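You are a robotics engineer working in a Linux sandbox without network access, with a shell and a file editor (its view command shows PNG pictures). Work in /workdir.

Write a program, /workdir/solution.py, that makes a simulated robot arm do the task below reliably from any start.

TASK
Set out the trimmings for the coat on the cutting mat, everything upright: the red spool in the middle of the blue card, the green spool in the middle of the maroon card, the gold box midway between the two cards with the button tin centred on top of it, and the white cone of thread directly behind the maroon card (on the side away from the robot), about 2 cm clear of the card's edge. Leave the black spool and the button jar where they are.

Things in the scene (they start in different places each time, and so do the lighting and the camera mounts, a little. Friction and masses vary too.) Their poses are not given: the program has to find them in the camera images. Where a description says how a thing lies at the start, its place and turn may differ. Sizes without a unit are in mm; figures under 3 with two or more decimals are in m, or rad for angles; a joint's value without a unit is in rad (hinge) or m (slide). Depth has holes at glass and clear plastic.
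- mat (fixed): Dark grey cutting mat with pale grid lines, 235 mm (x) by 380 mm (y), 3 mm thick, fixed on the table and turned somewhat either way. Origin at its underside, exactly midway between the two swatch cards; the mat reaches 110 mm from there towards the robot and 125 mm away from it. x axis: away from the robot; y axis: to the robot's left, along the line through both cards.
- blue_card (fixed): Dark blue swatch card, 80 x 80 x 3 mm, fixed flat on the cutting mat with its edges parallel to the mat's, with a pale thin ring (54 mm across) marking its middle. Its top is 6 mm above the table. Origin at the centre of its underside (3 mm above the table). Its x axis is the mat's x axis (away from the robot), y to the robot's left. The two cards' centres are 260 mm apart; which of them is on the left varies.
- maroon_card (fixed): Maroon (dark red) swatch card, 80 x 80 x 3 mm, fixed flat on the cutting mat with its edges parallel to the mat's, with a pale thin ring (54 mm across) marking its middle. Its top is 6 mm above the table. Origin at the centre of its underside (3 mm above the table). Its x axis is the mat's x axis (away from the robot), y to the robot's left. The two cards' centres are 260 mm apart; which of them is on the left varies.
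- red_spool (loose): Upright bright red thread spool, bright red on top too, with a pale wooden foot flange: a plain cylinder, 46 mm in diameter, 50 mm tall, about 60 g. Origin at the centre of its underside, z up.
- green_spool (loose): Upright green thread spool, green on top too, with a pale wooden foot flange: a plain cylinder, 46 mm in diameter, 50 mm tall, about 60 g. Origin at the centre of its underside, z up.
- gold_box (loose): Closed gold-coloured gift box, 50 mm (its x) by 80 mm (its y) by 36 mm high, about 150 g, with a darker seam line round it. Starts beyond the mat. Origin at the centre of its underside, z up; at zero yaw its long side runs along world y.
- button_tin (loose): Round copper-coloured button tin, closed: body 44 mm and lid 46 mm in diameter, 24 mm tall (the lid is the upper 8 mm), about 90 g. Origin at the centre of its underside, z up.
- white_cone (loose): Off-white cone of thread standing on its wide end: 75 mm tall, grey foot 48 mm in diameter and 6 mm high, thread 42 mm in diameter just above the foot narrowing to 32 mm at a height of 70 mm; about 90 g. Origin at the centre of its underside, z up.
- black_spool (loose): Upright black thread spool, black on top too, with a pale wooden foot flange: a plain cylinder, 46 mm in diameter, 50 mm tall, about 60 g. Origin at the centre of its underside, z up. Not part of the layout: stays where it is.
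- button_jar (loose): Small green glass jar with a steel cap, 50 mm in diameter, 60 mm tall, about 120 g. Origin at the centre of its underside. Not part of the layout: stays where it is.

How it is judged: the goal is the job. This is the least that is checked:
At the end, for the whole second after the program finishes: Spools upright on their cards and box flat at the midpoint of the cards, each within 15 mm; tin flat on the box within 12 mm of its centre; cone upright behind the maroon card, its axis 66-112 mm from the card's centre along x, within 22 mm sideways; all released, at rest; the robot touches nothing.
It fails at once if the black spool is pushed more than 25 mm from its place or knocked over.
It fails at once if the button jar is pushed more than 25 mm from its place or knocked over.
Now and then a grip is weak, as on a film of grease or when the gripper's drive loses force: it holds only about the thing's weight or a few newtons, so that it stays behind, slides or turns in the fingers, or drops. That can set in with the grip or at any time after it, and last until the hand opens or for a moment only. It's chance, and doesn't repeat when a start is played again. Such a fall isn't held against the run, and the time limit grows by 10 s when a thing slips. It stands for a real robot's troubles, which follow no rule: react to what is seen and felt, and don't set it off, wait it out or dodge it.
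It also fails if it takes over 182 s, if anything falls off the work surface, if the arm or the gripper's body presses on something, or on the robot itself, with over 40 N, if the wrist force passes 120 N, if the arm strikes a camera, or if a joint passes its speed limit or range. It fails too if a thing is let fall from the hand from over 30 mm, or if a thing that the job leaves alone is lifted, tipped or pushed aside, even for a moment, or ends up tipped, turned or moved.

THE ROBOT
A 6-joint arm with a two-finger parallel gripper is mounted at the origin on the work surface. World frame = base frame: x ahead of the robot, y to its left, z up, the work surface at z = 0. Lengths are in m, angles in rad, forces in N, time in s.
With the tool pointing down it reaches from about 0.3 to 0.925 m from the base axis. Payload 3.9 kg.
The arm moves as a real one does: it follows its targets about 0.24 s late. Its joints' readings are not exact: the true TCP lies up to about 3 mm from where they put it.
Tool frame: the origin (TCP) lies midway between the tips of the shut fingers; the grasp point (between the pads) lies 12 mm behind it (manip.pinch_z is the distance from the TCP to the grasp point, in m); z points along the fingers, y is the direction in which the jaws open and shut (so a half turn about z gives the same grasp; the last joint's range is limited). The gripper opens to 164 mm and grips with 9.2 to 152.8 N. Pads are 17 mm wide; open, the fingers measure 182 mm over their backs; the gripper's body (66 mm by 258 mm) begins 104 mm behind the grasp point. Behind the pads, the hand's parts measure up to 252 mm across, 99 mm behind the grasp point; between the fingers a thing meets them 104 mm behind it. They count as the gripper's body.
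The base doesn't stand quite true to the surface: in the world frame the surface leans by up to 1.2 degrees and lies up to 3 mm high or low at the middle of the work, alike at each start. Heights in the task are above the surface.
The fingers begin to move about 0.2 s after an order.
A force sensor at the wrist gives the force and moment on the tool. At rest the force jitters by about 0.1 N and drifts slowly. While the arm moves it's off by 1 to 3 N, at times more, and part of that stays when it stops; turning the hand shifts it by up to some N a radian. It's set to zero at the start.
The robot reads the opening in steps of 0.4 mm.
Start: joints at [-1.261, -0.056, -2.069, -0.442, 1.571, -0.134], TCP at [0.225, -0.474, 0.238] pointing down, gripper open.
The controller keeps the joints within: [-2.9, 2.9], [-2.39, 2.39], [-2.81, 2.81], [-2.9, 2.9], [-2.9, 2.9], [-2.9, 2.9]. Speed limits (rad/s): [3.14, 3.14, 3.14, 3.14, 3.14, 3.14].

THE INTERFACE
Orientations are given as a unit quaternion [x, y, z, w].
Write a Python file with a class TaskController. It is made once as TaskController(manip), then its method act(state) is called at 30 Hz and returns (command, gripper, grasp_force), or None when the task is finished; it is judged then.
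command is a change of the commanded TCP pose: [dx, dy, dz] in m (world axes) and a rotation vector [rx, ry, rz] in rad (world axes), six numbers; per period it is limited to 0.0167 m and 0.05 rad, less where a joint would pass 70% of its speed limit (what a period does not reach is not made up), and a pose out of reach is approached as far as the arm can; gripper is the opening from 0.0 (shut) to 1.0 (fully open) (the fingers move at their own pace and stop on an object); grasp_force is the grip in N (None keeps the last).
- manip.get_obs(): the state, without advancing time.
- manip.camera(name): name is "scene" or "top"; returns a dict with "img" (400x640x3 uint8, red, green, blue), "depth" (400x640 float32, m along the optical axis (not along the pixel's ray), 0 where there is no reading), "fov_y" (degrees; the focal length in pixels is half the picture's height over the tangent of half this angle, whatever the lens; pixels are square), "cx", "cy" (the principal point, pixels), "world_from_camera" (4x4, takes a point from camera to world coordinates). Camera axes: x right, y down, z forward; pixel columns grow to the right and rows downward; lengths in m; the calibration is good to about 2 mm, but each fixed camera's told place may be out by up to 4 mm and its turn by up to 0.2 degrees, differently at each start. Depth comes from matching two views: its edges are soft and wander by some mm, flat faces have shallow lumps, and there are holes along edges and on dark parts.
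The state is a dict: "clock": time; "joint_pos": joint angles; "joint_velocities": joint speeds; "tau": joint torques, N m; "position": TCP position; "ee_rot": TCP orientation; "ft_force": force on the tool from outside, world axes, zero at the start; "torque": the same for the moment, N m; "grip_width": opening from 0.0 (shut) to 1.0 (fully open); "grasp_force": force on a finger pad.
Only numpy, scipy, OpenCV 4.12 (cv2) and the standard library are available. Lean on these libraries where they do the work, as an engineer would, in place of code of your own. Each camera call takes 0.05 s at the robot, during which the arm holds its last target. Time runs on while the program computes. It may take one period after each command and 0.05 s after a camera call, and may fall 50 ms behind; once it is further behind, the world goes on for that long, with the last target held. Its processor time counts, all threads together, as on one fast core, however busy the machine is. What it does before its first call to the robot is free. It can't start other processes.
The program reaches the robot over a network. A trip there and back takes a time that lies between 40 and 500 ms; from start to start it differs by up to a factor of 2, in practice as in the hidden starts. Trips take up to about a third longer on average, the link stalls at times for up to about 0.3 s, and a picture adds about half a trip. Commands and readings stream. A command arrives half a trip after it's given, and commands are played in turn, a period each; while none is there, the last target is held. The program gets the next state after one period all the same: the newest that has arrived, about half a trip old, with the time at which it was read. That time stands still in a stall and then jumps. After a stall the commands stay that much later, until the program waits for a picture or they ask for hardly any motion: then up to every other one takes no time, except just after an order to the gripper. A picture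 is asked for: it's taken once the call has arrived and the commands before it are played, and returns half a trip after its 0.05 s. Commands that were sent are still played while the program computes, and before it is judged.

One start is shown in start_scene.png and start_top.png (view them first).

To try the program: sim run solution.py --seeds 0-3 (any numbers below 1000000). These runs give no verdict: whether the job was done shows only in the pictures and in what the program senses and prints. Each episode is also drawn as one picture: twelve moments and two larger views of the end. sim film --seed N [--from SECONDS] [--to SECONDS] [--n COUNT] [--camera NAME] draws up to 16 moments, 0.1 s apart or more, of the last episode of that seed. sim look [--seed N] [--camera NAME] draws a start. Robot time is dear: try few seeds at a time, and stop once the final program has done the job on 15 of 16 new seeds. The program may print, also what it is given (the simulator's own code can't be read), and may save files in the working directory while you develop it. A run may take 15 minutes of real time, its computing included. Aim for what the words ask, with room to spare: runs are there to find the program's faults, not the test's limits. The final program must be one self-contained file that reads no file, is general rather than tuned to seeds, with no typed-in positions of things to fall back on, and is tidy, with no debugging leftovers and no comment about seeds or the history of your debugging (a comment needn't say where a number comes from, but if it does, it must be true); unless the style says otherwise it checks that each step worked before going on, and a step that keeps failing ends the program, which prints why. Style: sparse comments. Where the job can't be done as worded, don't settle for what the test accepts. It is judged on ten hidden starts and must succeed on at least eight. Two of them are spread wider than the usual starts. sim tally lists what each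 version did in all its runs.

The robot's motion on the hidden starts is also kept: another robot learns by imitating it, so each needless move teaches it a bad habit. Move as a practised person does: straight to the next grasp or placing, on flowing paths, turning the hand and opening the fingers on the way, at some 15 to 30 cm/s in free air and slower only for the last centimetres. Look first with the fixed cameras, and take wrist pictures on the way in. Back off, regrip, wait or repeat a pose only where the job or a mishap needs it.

View /workdir/start_scene.png

View /workdir/start_top.png

```bash
cd /workdir; ls -la; sim --help; sim run --help; sim look --help; sim film --help; nproc; python3 -V
```

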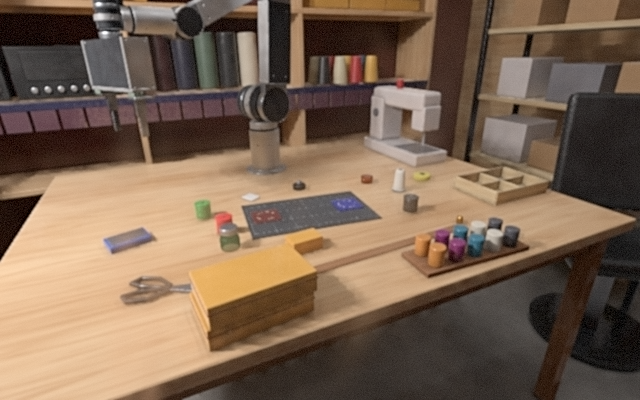

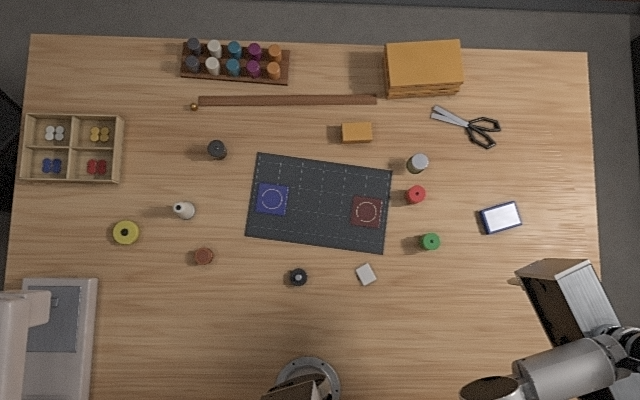

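```text
total 772
drwxr-xr-x  3 agent agent   4096 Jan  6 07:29 .
drwxr-xr-x 23 root  root    4096 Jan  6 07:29 ..
drwxr-xr-x  2 agent agent   4096 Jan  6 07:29 pics
-rw-r--r--  1 agent agent 388172 Jan  1  1970 start_scene.png
-rw-r--r--  1 agent agent 386137 Jan  1  1970 start_top.png
usage: sim [-h] {run,look,film,tally} ...

positional arguments:
  {run,look,film,tally}

options:
  -h, --help            show this help message and exit
usage: sim run [-h] [--seeds SEEDS] [--film] program

positional arguments:
  program

options:
  -h, --help     show this help message and exit
  --seeds SEEDS
  --film
usage: sim look [-h] [--seed SEED] [--camera CAMERA]

options:
  -h, --help       show this help message and exit
  --seed SEED
  --camera CAMERA
usage: sim film [-h] [--seed SEED] [--from START] [--to STOP] [--n N]
                [--camera CAMERA]

options:
  -h, --help       show this help message and exit
  --seed SEED
  --from START
  --to STOP
  --n N
  --camera CAMERA
4
Python 3.13.15
```

```bash
cd /workdir; mkdir -p data; cat > cap.py <<'E'
import numpy as np, pickle, time, os
class TaskController:
    def __init__(s, manip):
        s.m=manip
    def act(s, st):
        d={'st':st,'pinch':s.m.pinch_z}
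        for c in ('top','scene'):
            d[c]=[s.m.camera(c) for _ in range(2)]
        d['st2']=s.m.get_obs()
        n=len(os.listdir('/workdir/data'))
        pickle.dump(d,open('/workdir/data/c%d.pkl'%n,'wb'))
        print(n, st, d['st2']['clock'], [a for a in dir(s.m) if not a.startswith('_')], s.m.pinch_z)
        for c in ('top','scene'):
            print({k:v for k,v in d[c][0].items() if k not in('img','depth')})
        return None
E
time sim run cap.py --seeds 0; ls data pics
```

```bash
cd /workdir; sim look --seed 1 --camera top; sim look --seed 2; ls pics; python3 -c "import cv2,scipy,numpy;print(cv2.__version__,scipy.__version__,numpy.__version__)"; python3 -c "import matplotlib"
```

```text
seed 0: ran (2.79 s)
  peaks (forces smoothed over 0.04 s; joint_speed as a share of its limit): {'wrist_N': 0.04, 'joint_speed': 0.0}
  printed:
    0 {'clock': 0.0, 'joint_pos': array([-1.26123032, -0.05599775, -2.06891159, -0.44136413,  1.57079486,
           -0.13427138]), 'joint_velocities': array([ 6.87913418e-04, -1.96281545e-04, -8.74720344e-04,  8.25560583e-04,
           -6.17736180e-04, -7.70943527e-05]), 'tau': array([ 2.34123977e-01, -2.63217369e+01,  3.32836030e+01, -7.82434108e+00,
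            3.32199684e-02,  5.75981260e-03]), 'position': array([ 0.22535116, -0.47402582,  0.23823862]), 'ee_rot': array([ 8.45401681e-01, -5.34130936e-01, -2.89128986e-04, -2.41460483e-04]), 'ft_force': array([0., 0., 0.]), 'torque': array([-5.19305724e-05, -7.30679744e-04,  4.41995776e-04]), 'grasp_force': 0.0, 'grip_width': 0.9994879921979763} 1.3667 ['MotionError', 'camera', 'get_obs', 'pinch_z'] 0.0115
    {'fov_y': 48.91295683253861, 'cx': 318.8299183784154, 'cy': 202.47207121602352, 'world_from_camera': array([[-0.00588804, -0.99349633,  0.11371183,  0.36139447],
           [-0.9999773 ,  0.00547727, -0.00392443, -0.00783848],
           [ 0.00327607, -0.11373236, -0.99350602,  1.17059883],
           [ 0.        ,  0.        ,  0.        ,  1.        ]])}
    {'fov_y': 58.048947297979616, 'cx': 315.68625269927196, 'cy': 199.77587296241478, 'world_from_camera': array([[ 4.00357486e-01,  3.65583377e-01, -8.40275358e-01,
             1.41291009e+00],
           [ 9.16358831e-01, -1.60337118e-01,  3.66849426e-01,
            -4.04332162e-01],
           [-6.13277407e-04, -9.16864659e-01, -3.99197721e-01,
             4.73941771e-01],
           [ 0.00000000e+00,  0.00000000e+00,  0.00000000e+00,
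             1.00000000e+00]])}
1 run
data:
c0.pkl

pics:

real	0m2.892s
user	0m0.027s
sys	0m0.004s
```

```text
picture: /workdir/pics/look_1.png
picture: /workdir/pics/look_2.png
look_1.png
look_2.png
4.12.0 1.16.1 2.3.5
Traceback (most recent call last):
  File "<string>", line 1, in <module>
    import matplotlib
ModuleNotFoundError: No module named 'matplotlib'
```

```bash
cd /workdir; sed -i '/print/d;/for c in (.top.,.scene.):$/{x;s/^/x/;/xx/{x;d};x}' cap.py; cat cap.py; sim run cap.py --seeds 1-11 | grep seed; ls -la data
cat > mont.py <<'E'
import pickle,cv2,numpy as np,sys
ids=range(12)
ims=[cv2.putText(pickle.load(open(f'data/c{i}.pkl','rb'))['top'][0]['img'][:,:,::-1].copy(),str(i),(10,30),0,1,(0,255,255),2) for i in ids]
for k in range(2):
  a=ims[6*k:6*k+6]
  cv2.imwrite(f'pics/m{k}.png',np.vstack([np.hstack(a[i:i+2]) for i in (0,2,4)]))
E
python3 mont.py
```

```text
import numpy as np, pickle, time, os
class TaskController:
    def __init__(s, manip):
        s.m=manip
    def act(s, st):
        d={'st':st,'pinch':s.m.pinch_z}
        for c in ('top','scene'):
            d[c]=[s.m.camera(c) for _ in range(2)]
        d['st2']=s.m.get_obs()
        n=len(os.listdir('/workdir/data'))
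        pickle.dump(d,open('/workdir/data/c%d.pkl'%n,'wb'))
        return None
seed 1: ran (2.32 s)
seed 2: ran (2.68 s)
seed 3: ran (2.51 s)
seed 4: ran (2.43 s)
seed 5: ran (2.38 s)
seed 6: ran (2.64 s)
seed 7: ran (2.2 s)
seed 8: ran (2.22 s)
seed 9: ran (2.23 s)
seed 10: ran (2.35 s)
seed 11: ran (2.66 s)
total 84056
drwxr-xr-x 2 agent agent    4096 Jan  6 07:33 .
drwxr-xr-x 4 agent agent    4096 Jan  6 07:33 ..
-rw-r--r-- 1 agent agent 7170580 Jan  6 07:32 c0.pkl
-rw-r--r-- 1 agent agent 7170580 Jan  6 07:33 c1.pkl
-rw-r--r-- 1 agent agent 7170580 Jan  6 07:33 c10.pkl
-rw-r--r-- 1 agent agent 7170580 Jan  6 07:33 c11.pkl
-rw-r--r-- 1 agent agent 7170580 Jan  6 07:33 c2.pkl
-rw-r--r-- 1 agent agent 7170580 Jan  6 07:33 c3.pkl
-rw-r--r-- 1 agent agent 7170580 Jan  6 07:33 c4.pkl
-rw-r--r-- 1 agent agent 7170580 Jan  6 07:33 c5.pkl
-rw-r--r-- 1 agent agent 7170580 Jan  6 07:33 c6.pkl
-rw-r--r-- 1 agent agent 7170580 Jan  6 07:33 c7.pkl
-rw-r--r-- 1 agent agent 7170580 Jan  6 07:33 c8.pkl
-rw-r--r-- 1 agent agent 7170580 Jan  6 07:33 c9.pkl
```

View /workdir/pics/m0.png

View /workdir/pics/m1.png

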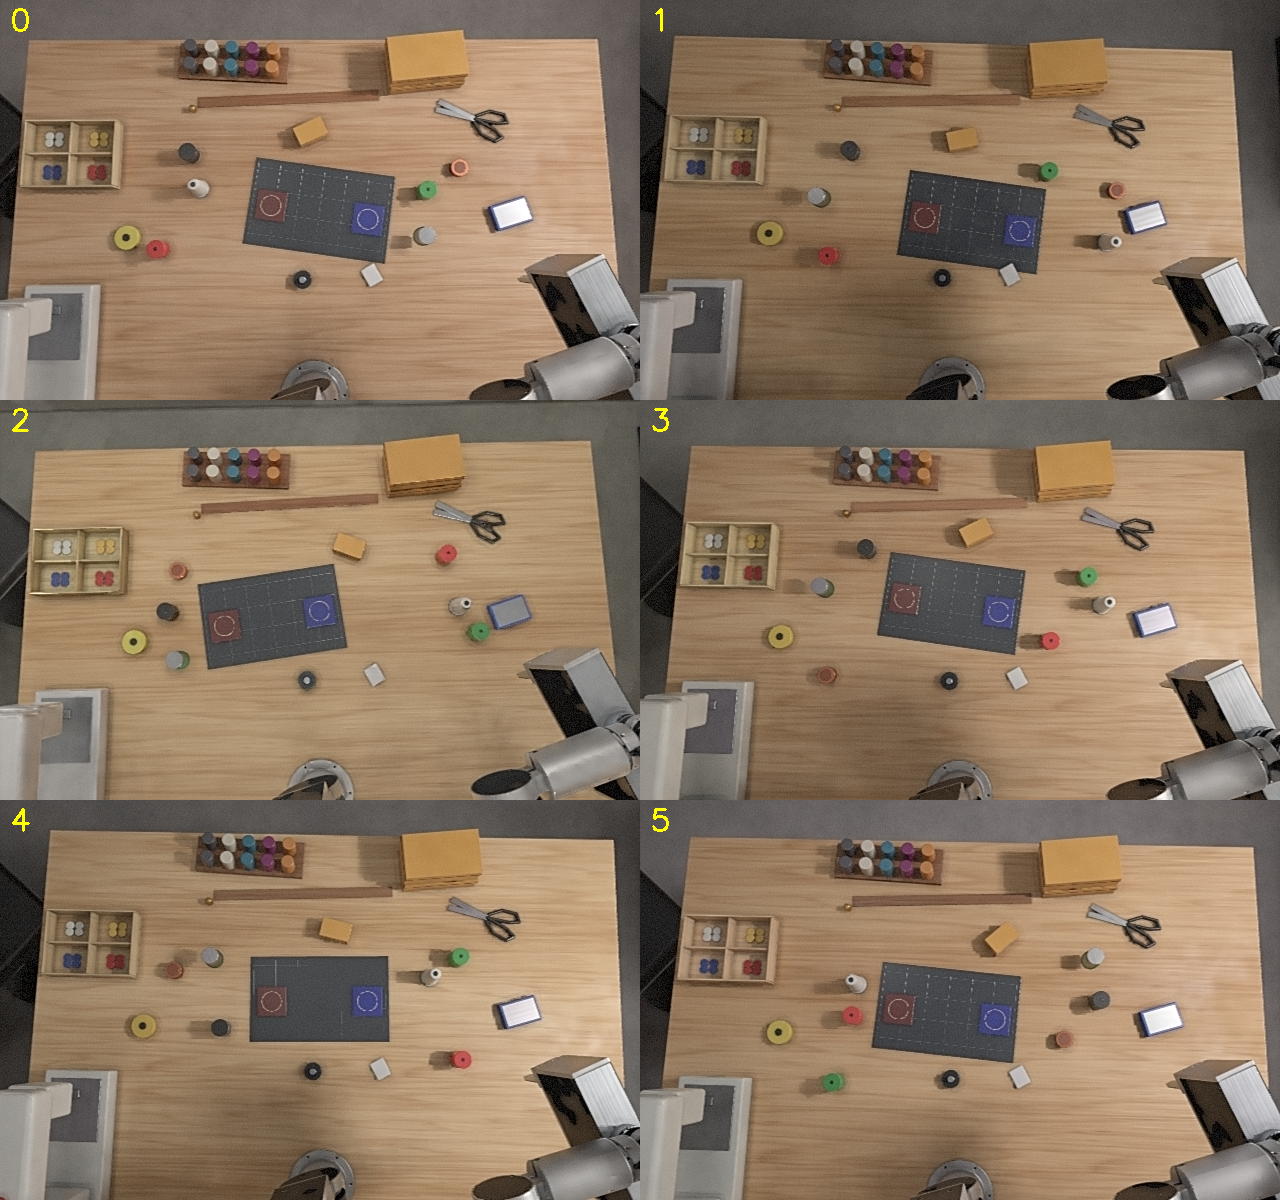

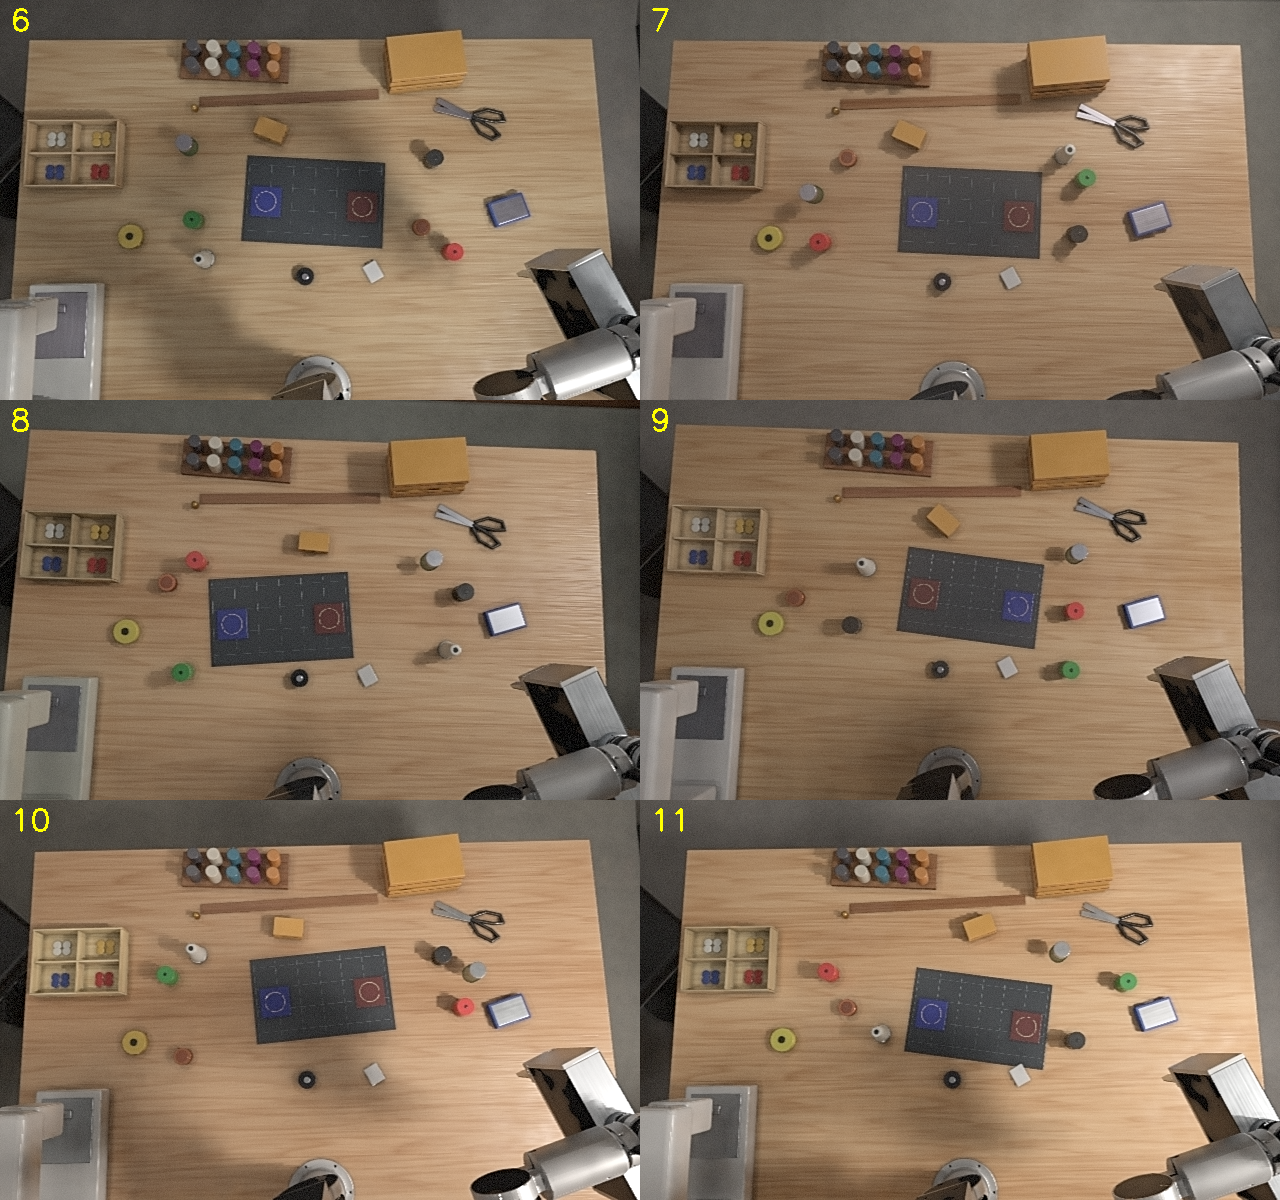

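```bash
cd /workdir; cat > d1.py <<'E'
import pickle,cv2,numpy as np,sys
def cloud(c):
    d=c['depth'];h,w=d.shape;f=h/2/np.tan(np.radians(c['fov_y'])/2)
    v,u=np.mgrid[:h,:w]
    P=np.dstack([(u-c['cx'])/f*d,(v-c['cy'])/f*d,d])
    T=c['world_from_camera'];return P@T[:3,:3].T+T[:3,3],d>0
def plane(P,ok):
    m=ok&(P[...,0]>.2)&(P[...,0]<.85)&(abs(P[...,1])<.55)&(abs(P[...,2])<.025)
    p=P[m];k=np.ones(len(p),bool)
    for t in(.01,.005,.003,.003):
        A=np.c_[p[:,:2],np.ones(len(p))];co=np.linalg.lstsq(A[k],p[k,2],rcond=None)[0];r=p[:,2]-A@co;k=abs(r)<t
    return co,r[abs(r)<.008].std()
if __name__=='__main__':
  for i in range(12):
    D=pickle.load(open(f'data/c{i}.pkl','rb'))
    out=[]
    for n in('top','scene'):
        c=D[n][0];P,ok=cloud(c);co,s=plane(P,ok)
        print(i,n,np.round(co,4),'z mid',round(co@[.55,0,1],4),round(s,4),np.round(c['world_from_camera'][:3,3],3),round(c['fov_y'],1), 'temporal',np.round(np.median(abs(c['depth']-D[n][1]['depth'])[ok]),4))
        H=P[...,2]-P[...,0]*co[0]-P[...,1]*co[1]-co[2]
        im=cv2.applyColorMap(np.clip((H+.01)/.09*255,0,255).astype('u1'),cv2.COLORMAP_TURBO);im[~ok]=0
        sl=np.s_[90:310,110:530] if n=='top' else np.s_[130:300,100:520]
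        out.append(np.hstack([cv2.resize(x[sl],None,fx=2.3,fy=2.3,interpolation=cv2.INTER_NEAREST) for x in(c['img'][...,::-1],im)]))
    cv2.imwrite(f'pics/d{i}.png',np.vstack(out))
E
python3 d1.py
```

View /workdir/pics/d10.png

```text
0 top [-0.0082 -0.      0.0053] z mid 0.0008 0.0029 [ 0.361 -0.008  1.171] 48.9 temporal 0.0025
0 scene [-0.0151  0.0022  0.0141] z mid 0.0057 0.0025 [ 1.413 -0.404  0.474] 58.0 temporal 0.0033
1 top [-0.0055 -0.0015  0.0068] z mid 0.0038 0.003 [0.356 0.02  1.196] 48.9 temporal 0.0027
1 scene [-0.0106  0.0036  0.0061] z mid 0.0003 0.0025 [ 1.433 -0.4    0.462] 58.0 temporal 0.0034
2 top [-0.0097  0.003   0.0048] z mid -0.0005 0.003 [0.347 0.002 1.193] 48.9 temporal 0.0027
2 scene [-0.0095  0.0023  0.0035] z mid -0.0017 0.0024 [ 1.415 -0.426  0.437] 58.0 temporal 0.0034
3 top [-0.0088 -0.0016  0.0029] z mid -0.002 0.003 [ 0.347 -0.011  1.198] 48.9 temporal 0.0027
3 scene [-0.0125  0.0011  0.0095] z mid 0.0027 0.0025 [ 1.429 -0.39   0.461] 58.0 temporal 0.0034
4 top [-0.0082 -0.0031  0.0087] z mid 0.0042 0.0029 [0.37  0.003 1.198] 48.9 temporal 0.0026
4 scene [-0.0102 -0.0018  0.0037] z mid -0.0019 0.0025 [ 1.431 -0.416  0.463] 58.0 temporal 0.0034
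5 top [-0.0066 -0.0018  0.0049] z mid 0.0013 0.0029 [ 0.344 -0.006  1.177] 48.9 temporal 0.0026
5 scene [-0.0115  0.0004  0.0094] z mid 0.0031 0.0023 [ 1.407 -0.423  0.436] 58.0 temporal 0.0033
6 top [-0.0078 -0.0009  0.0025] z mid -0.0018 0.003 [0.355 0.014 1.185] 48.9 temporal 0.0026
6 scene [-0.0117 -0.001   0.0086] z mid 0.0022 0.0025 [ 1.418 -0.418  0.461] 58.0 temporal 0.0034
7 top [-0.0074 -0.0051  0.0056] z mid 0.0015 0.003 [ 0.383 -0.012  1.185] 48.9 temporal 0.0026
7 scene [-0.009  -0.0007  0.0073] z mid 0.0024 0.0025 [ 1.414 -0.412  0.467] 58.0 temporal 0.0033
8 top [-0.009  -0.0003  0.0058] z mid 0.0009 0.0029 [0.377 0.012 1.187] 48.9 temporal 0.0026
8 scene [-0.0087 -0.0029  0.0035] z mid -0.0012 0.0024 [ 1.445 -0.406  0.436] 58.0 temporal 0.0034
9 top [-0.0089  0.0008  0.004 ] z mid -0.0009 0.003 [ 0.382 -0.006  1.203] 48.9 temporal 0.0026
9 scene [-0.0069  0.0005  0.0028] z mid -0.001 0.0024 [ 1.416 -0.401  0.459] 58.0 temporal 0.0033
10 top [-0.0075 -0.0014  0.0077] z mid 0.0036 0.0029 [3.550e-01 1.000e-03 1.197e+00] 48.9 temporal 0.0027
10 scene [-0.0094  0.0026  0.0067] z mid 0.0015 0.0024 [ 1.421 -0.398  0.448] 58.0 temporal 0.0033
11 top [-0.0108 -0.0023  0.0071] z mid 0.0012 0.003 [ 0.354 -0.005  1.203] 48.9 temporal 0.0027
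11 scene [-0.0132 -0.0009  0.0068] z mid -0.0004 0.0024 [ 1.408 -0.388  0.461] 58.0 temporal 0.0033
```

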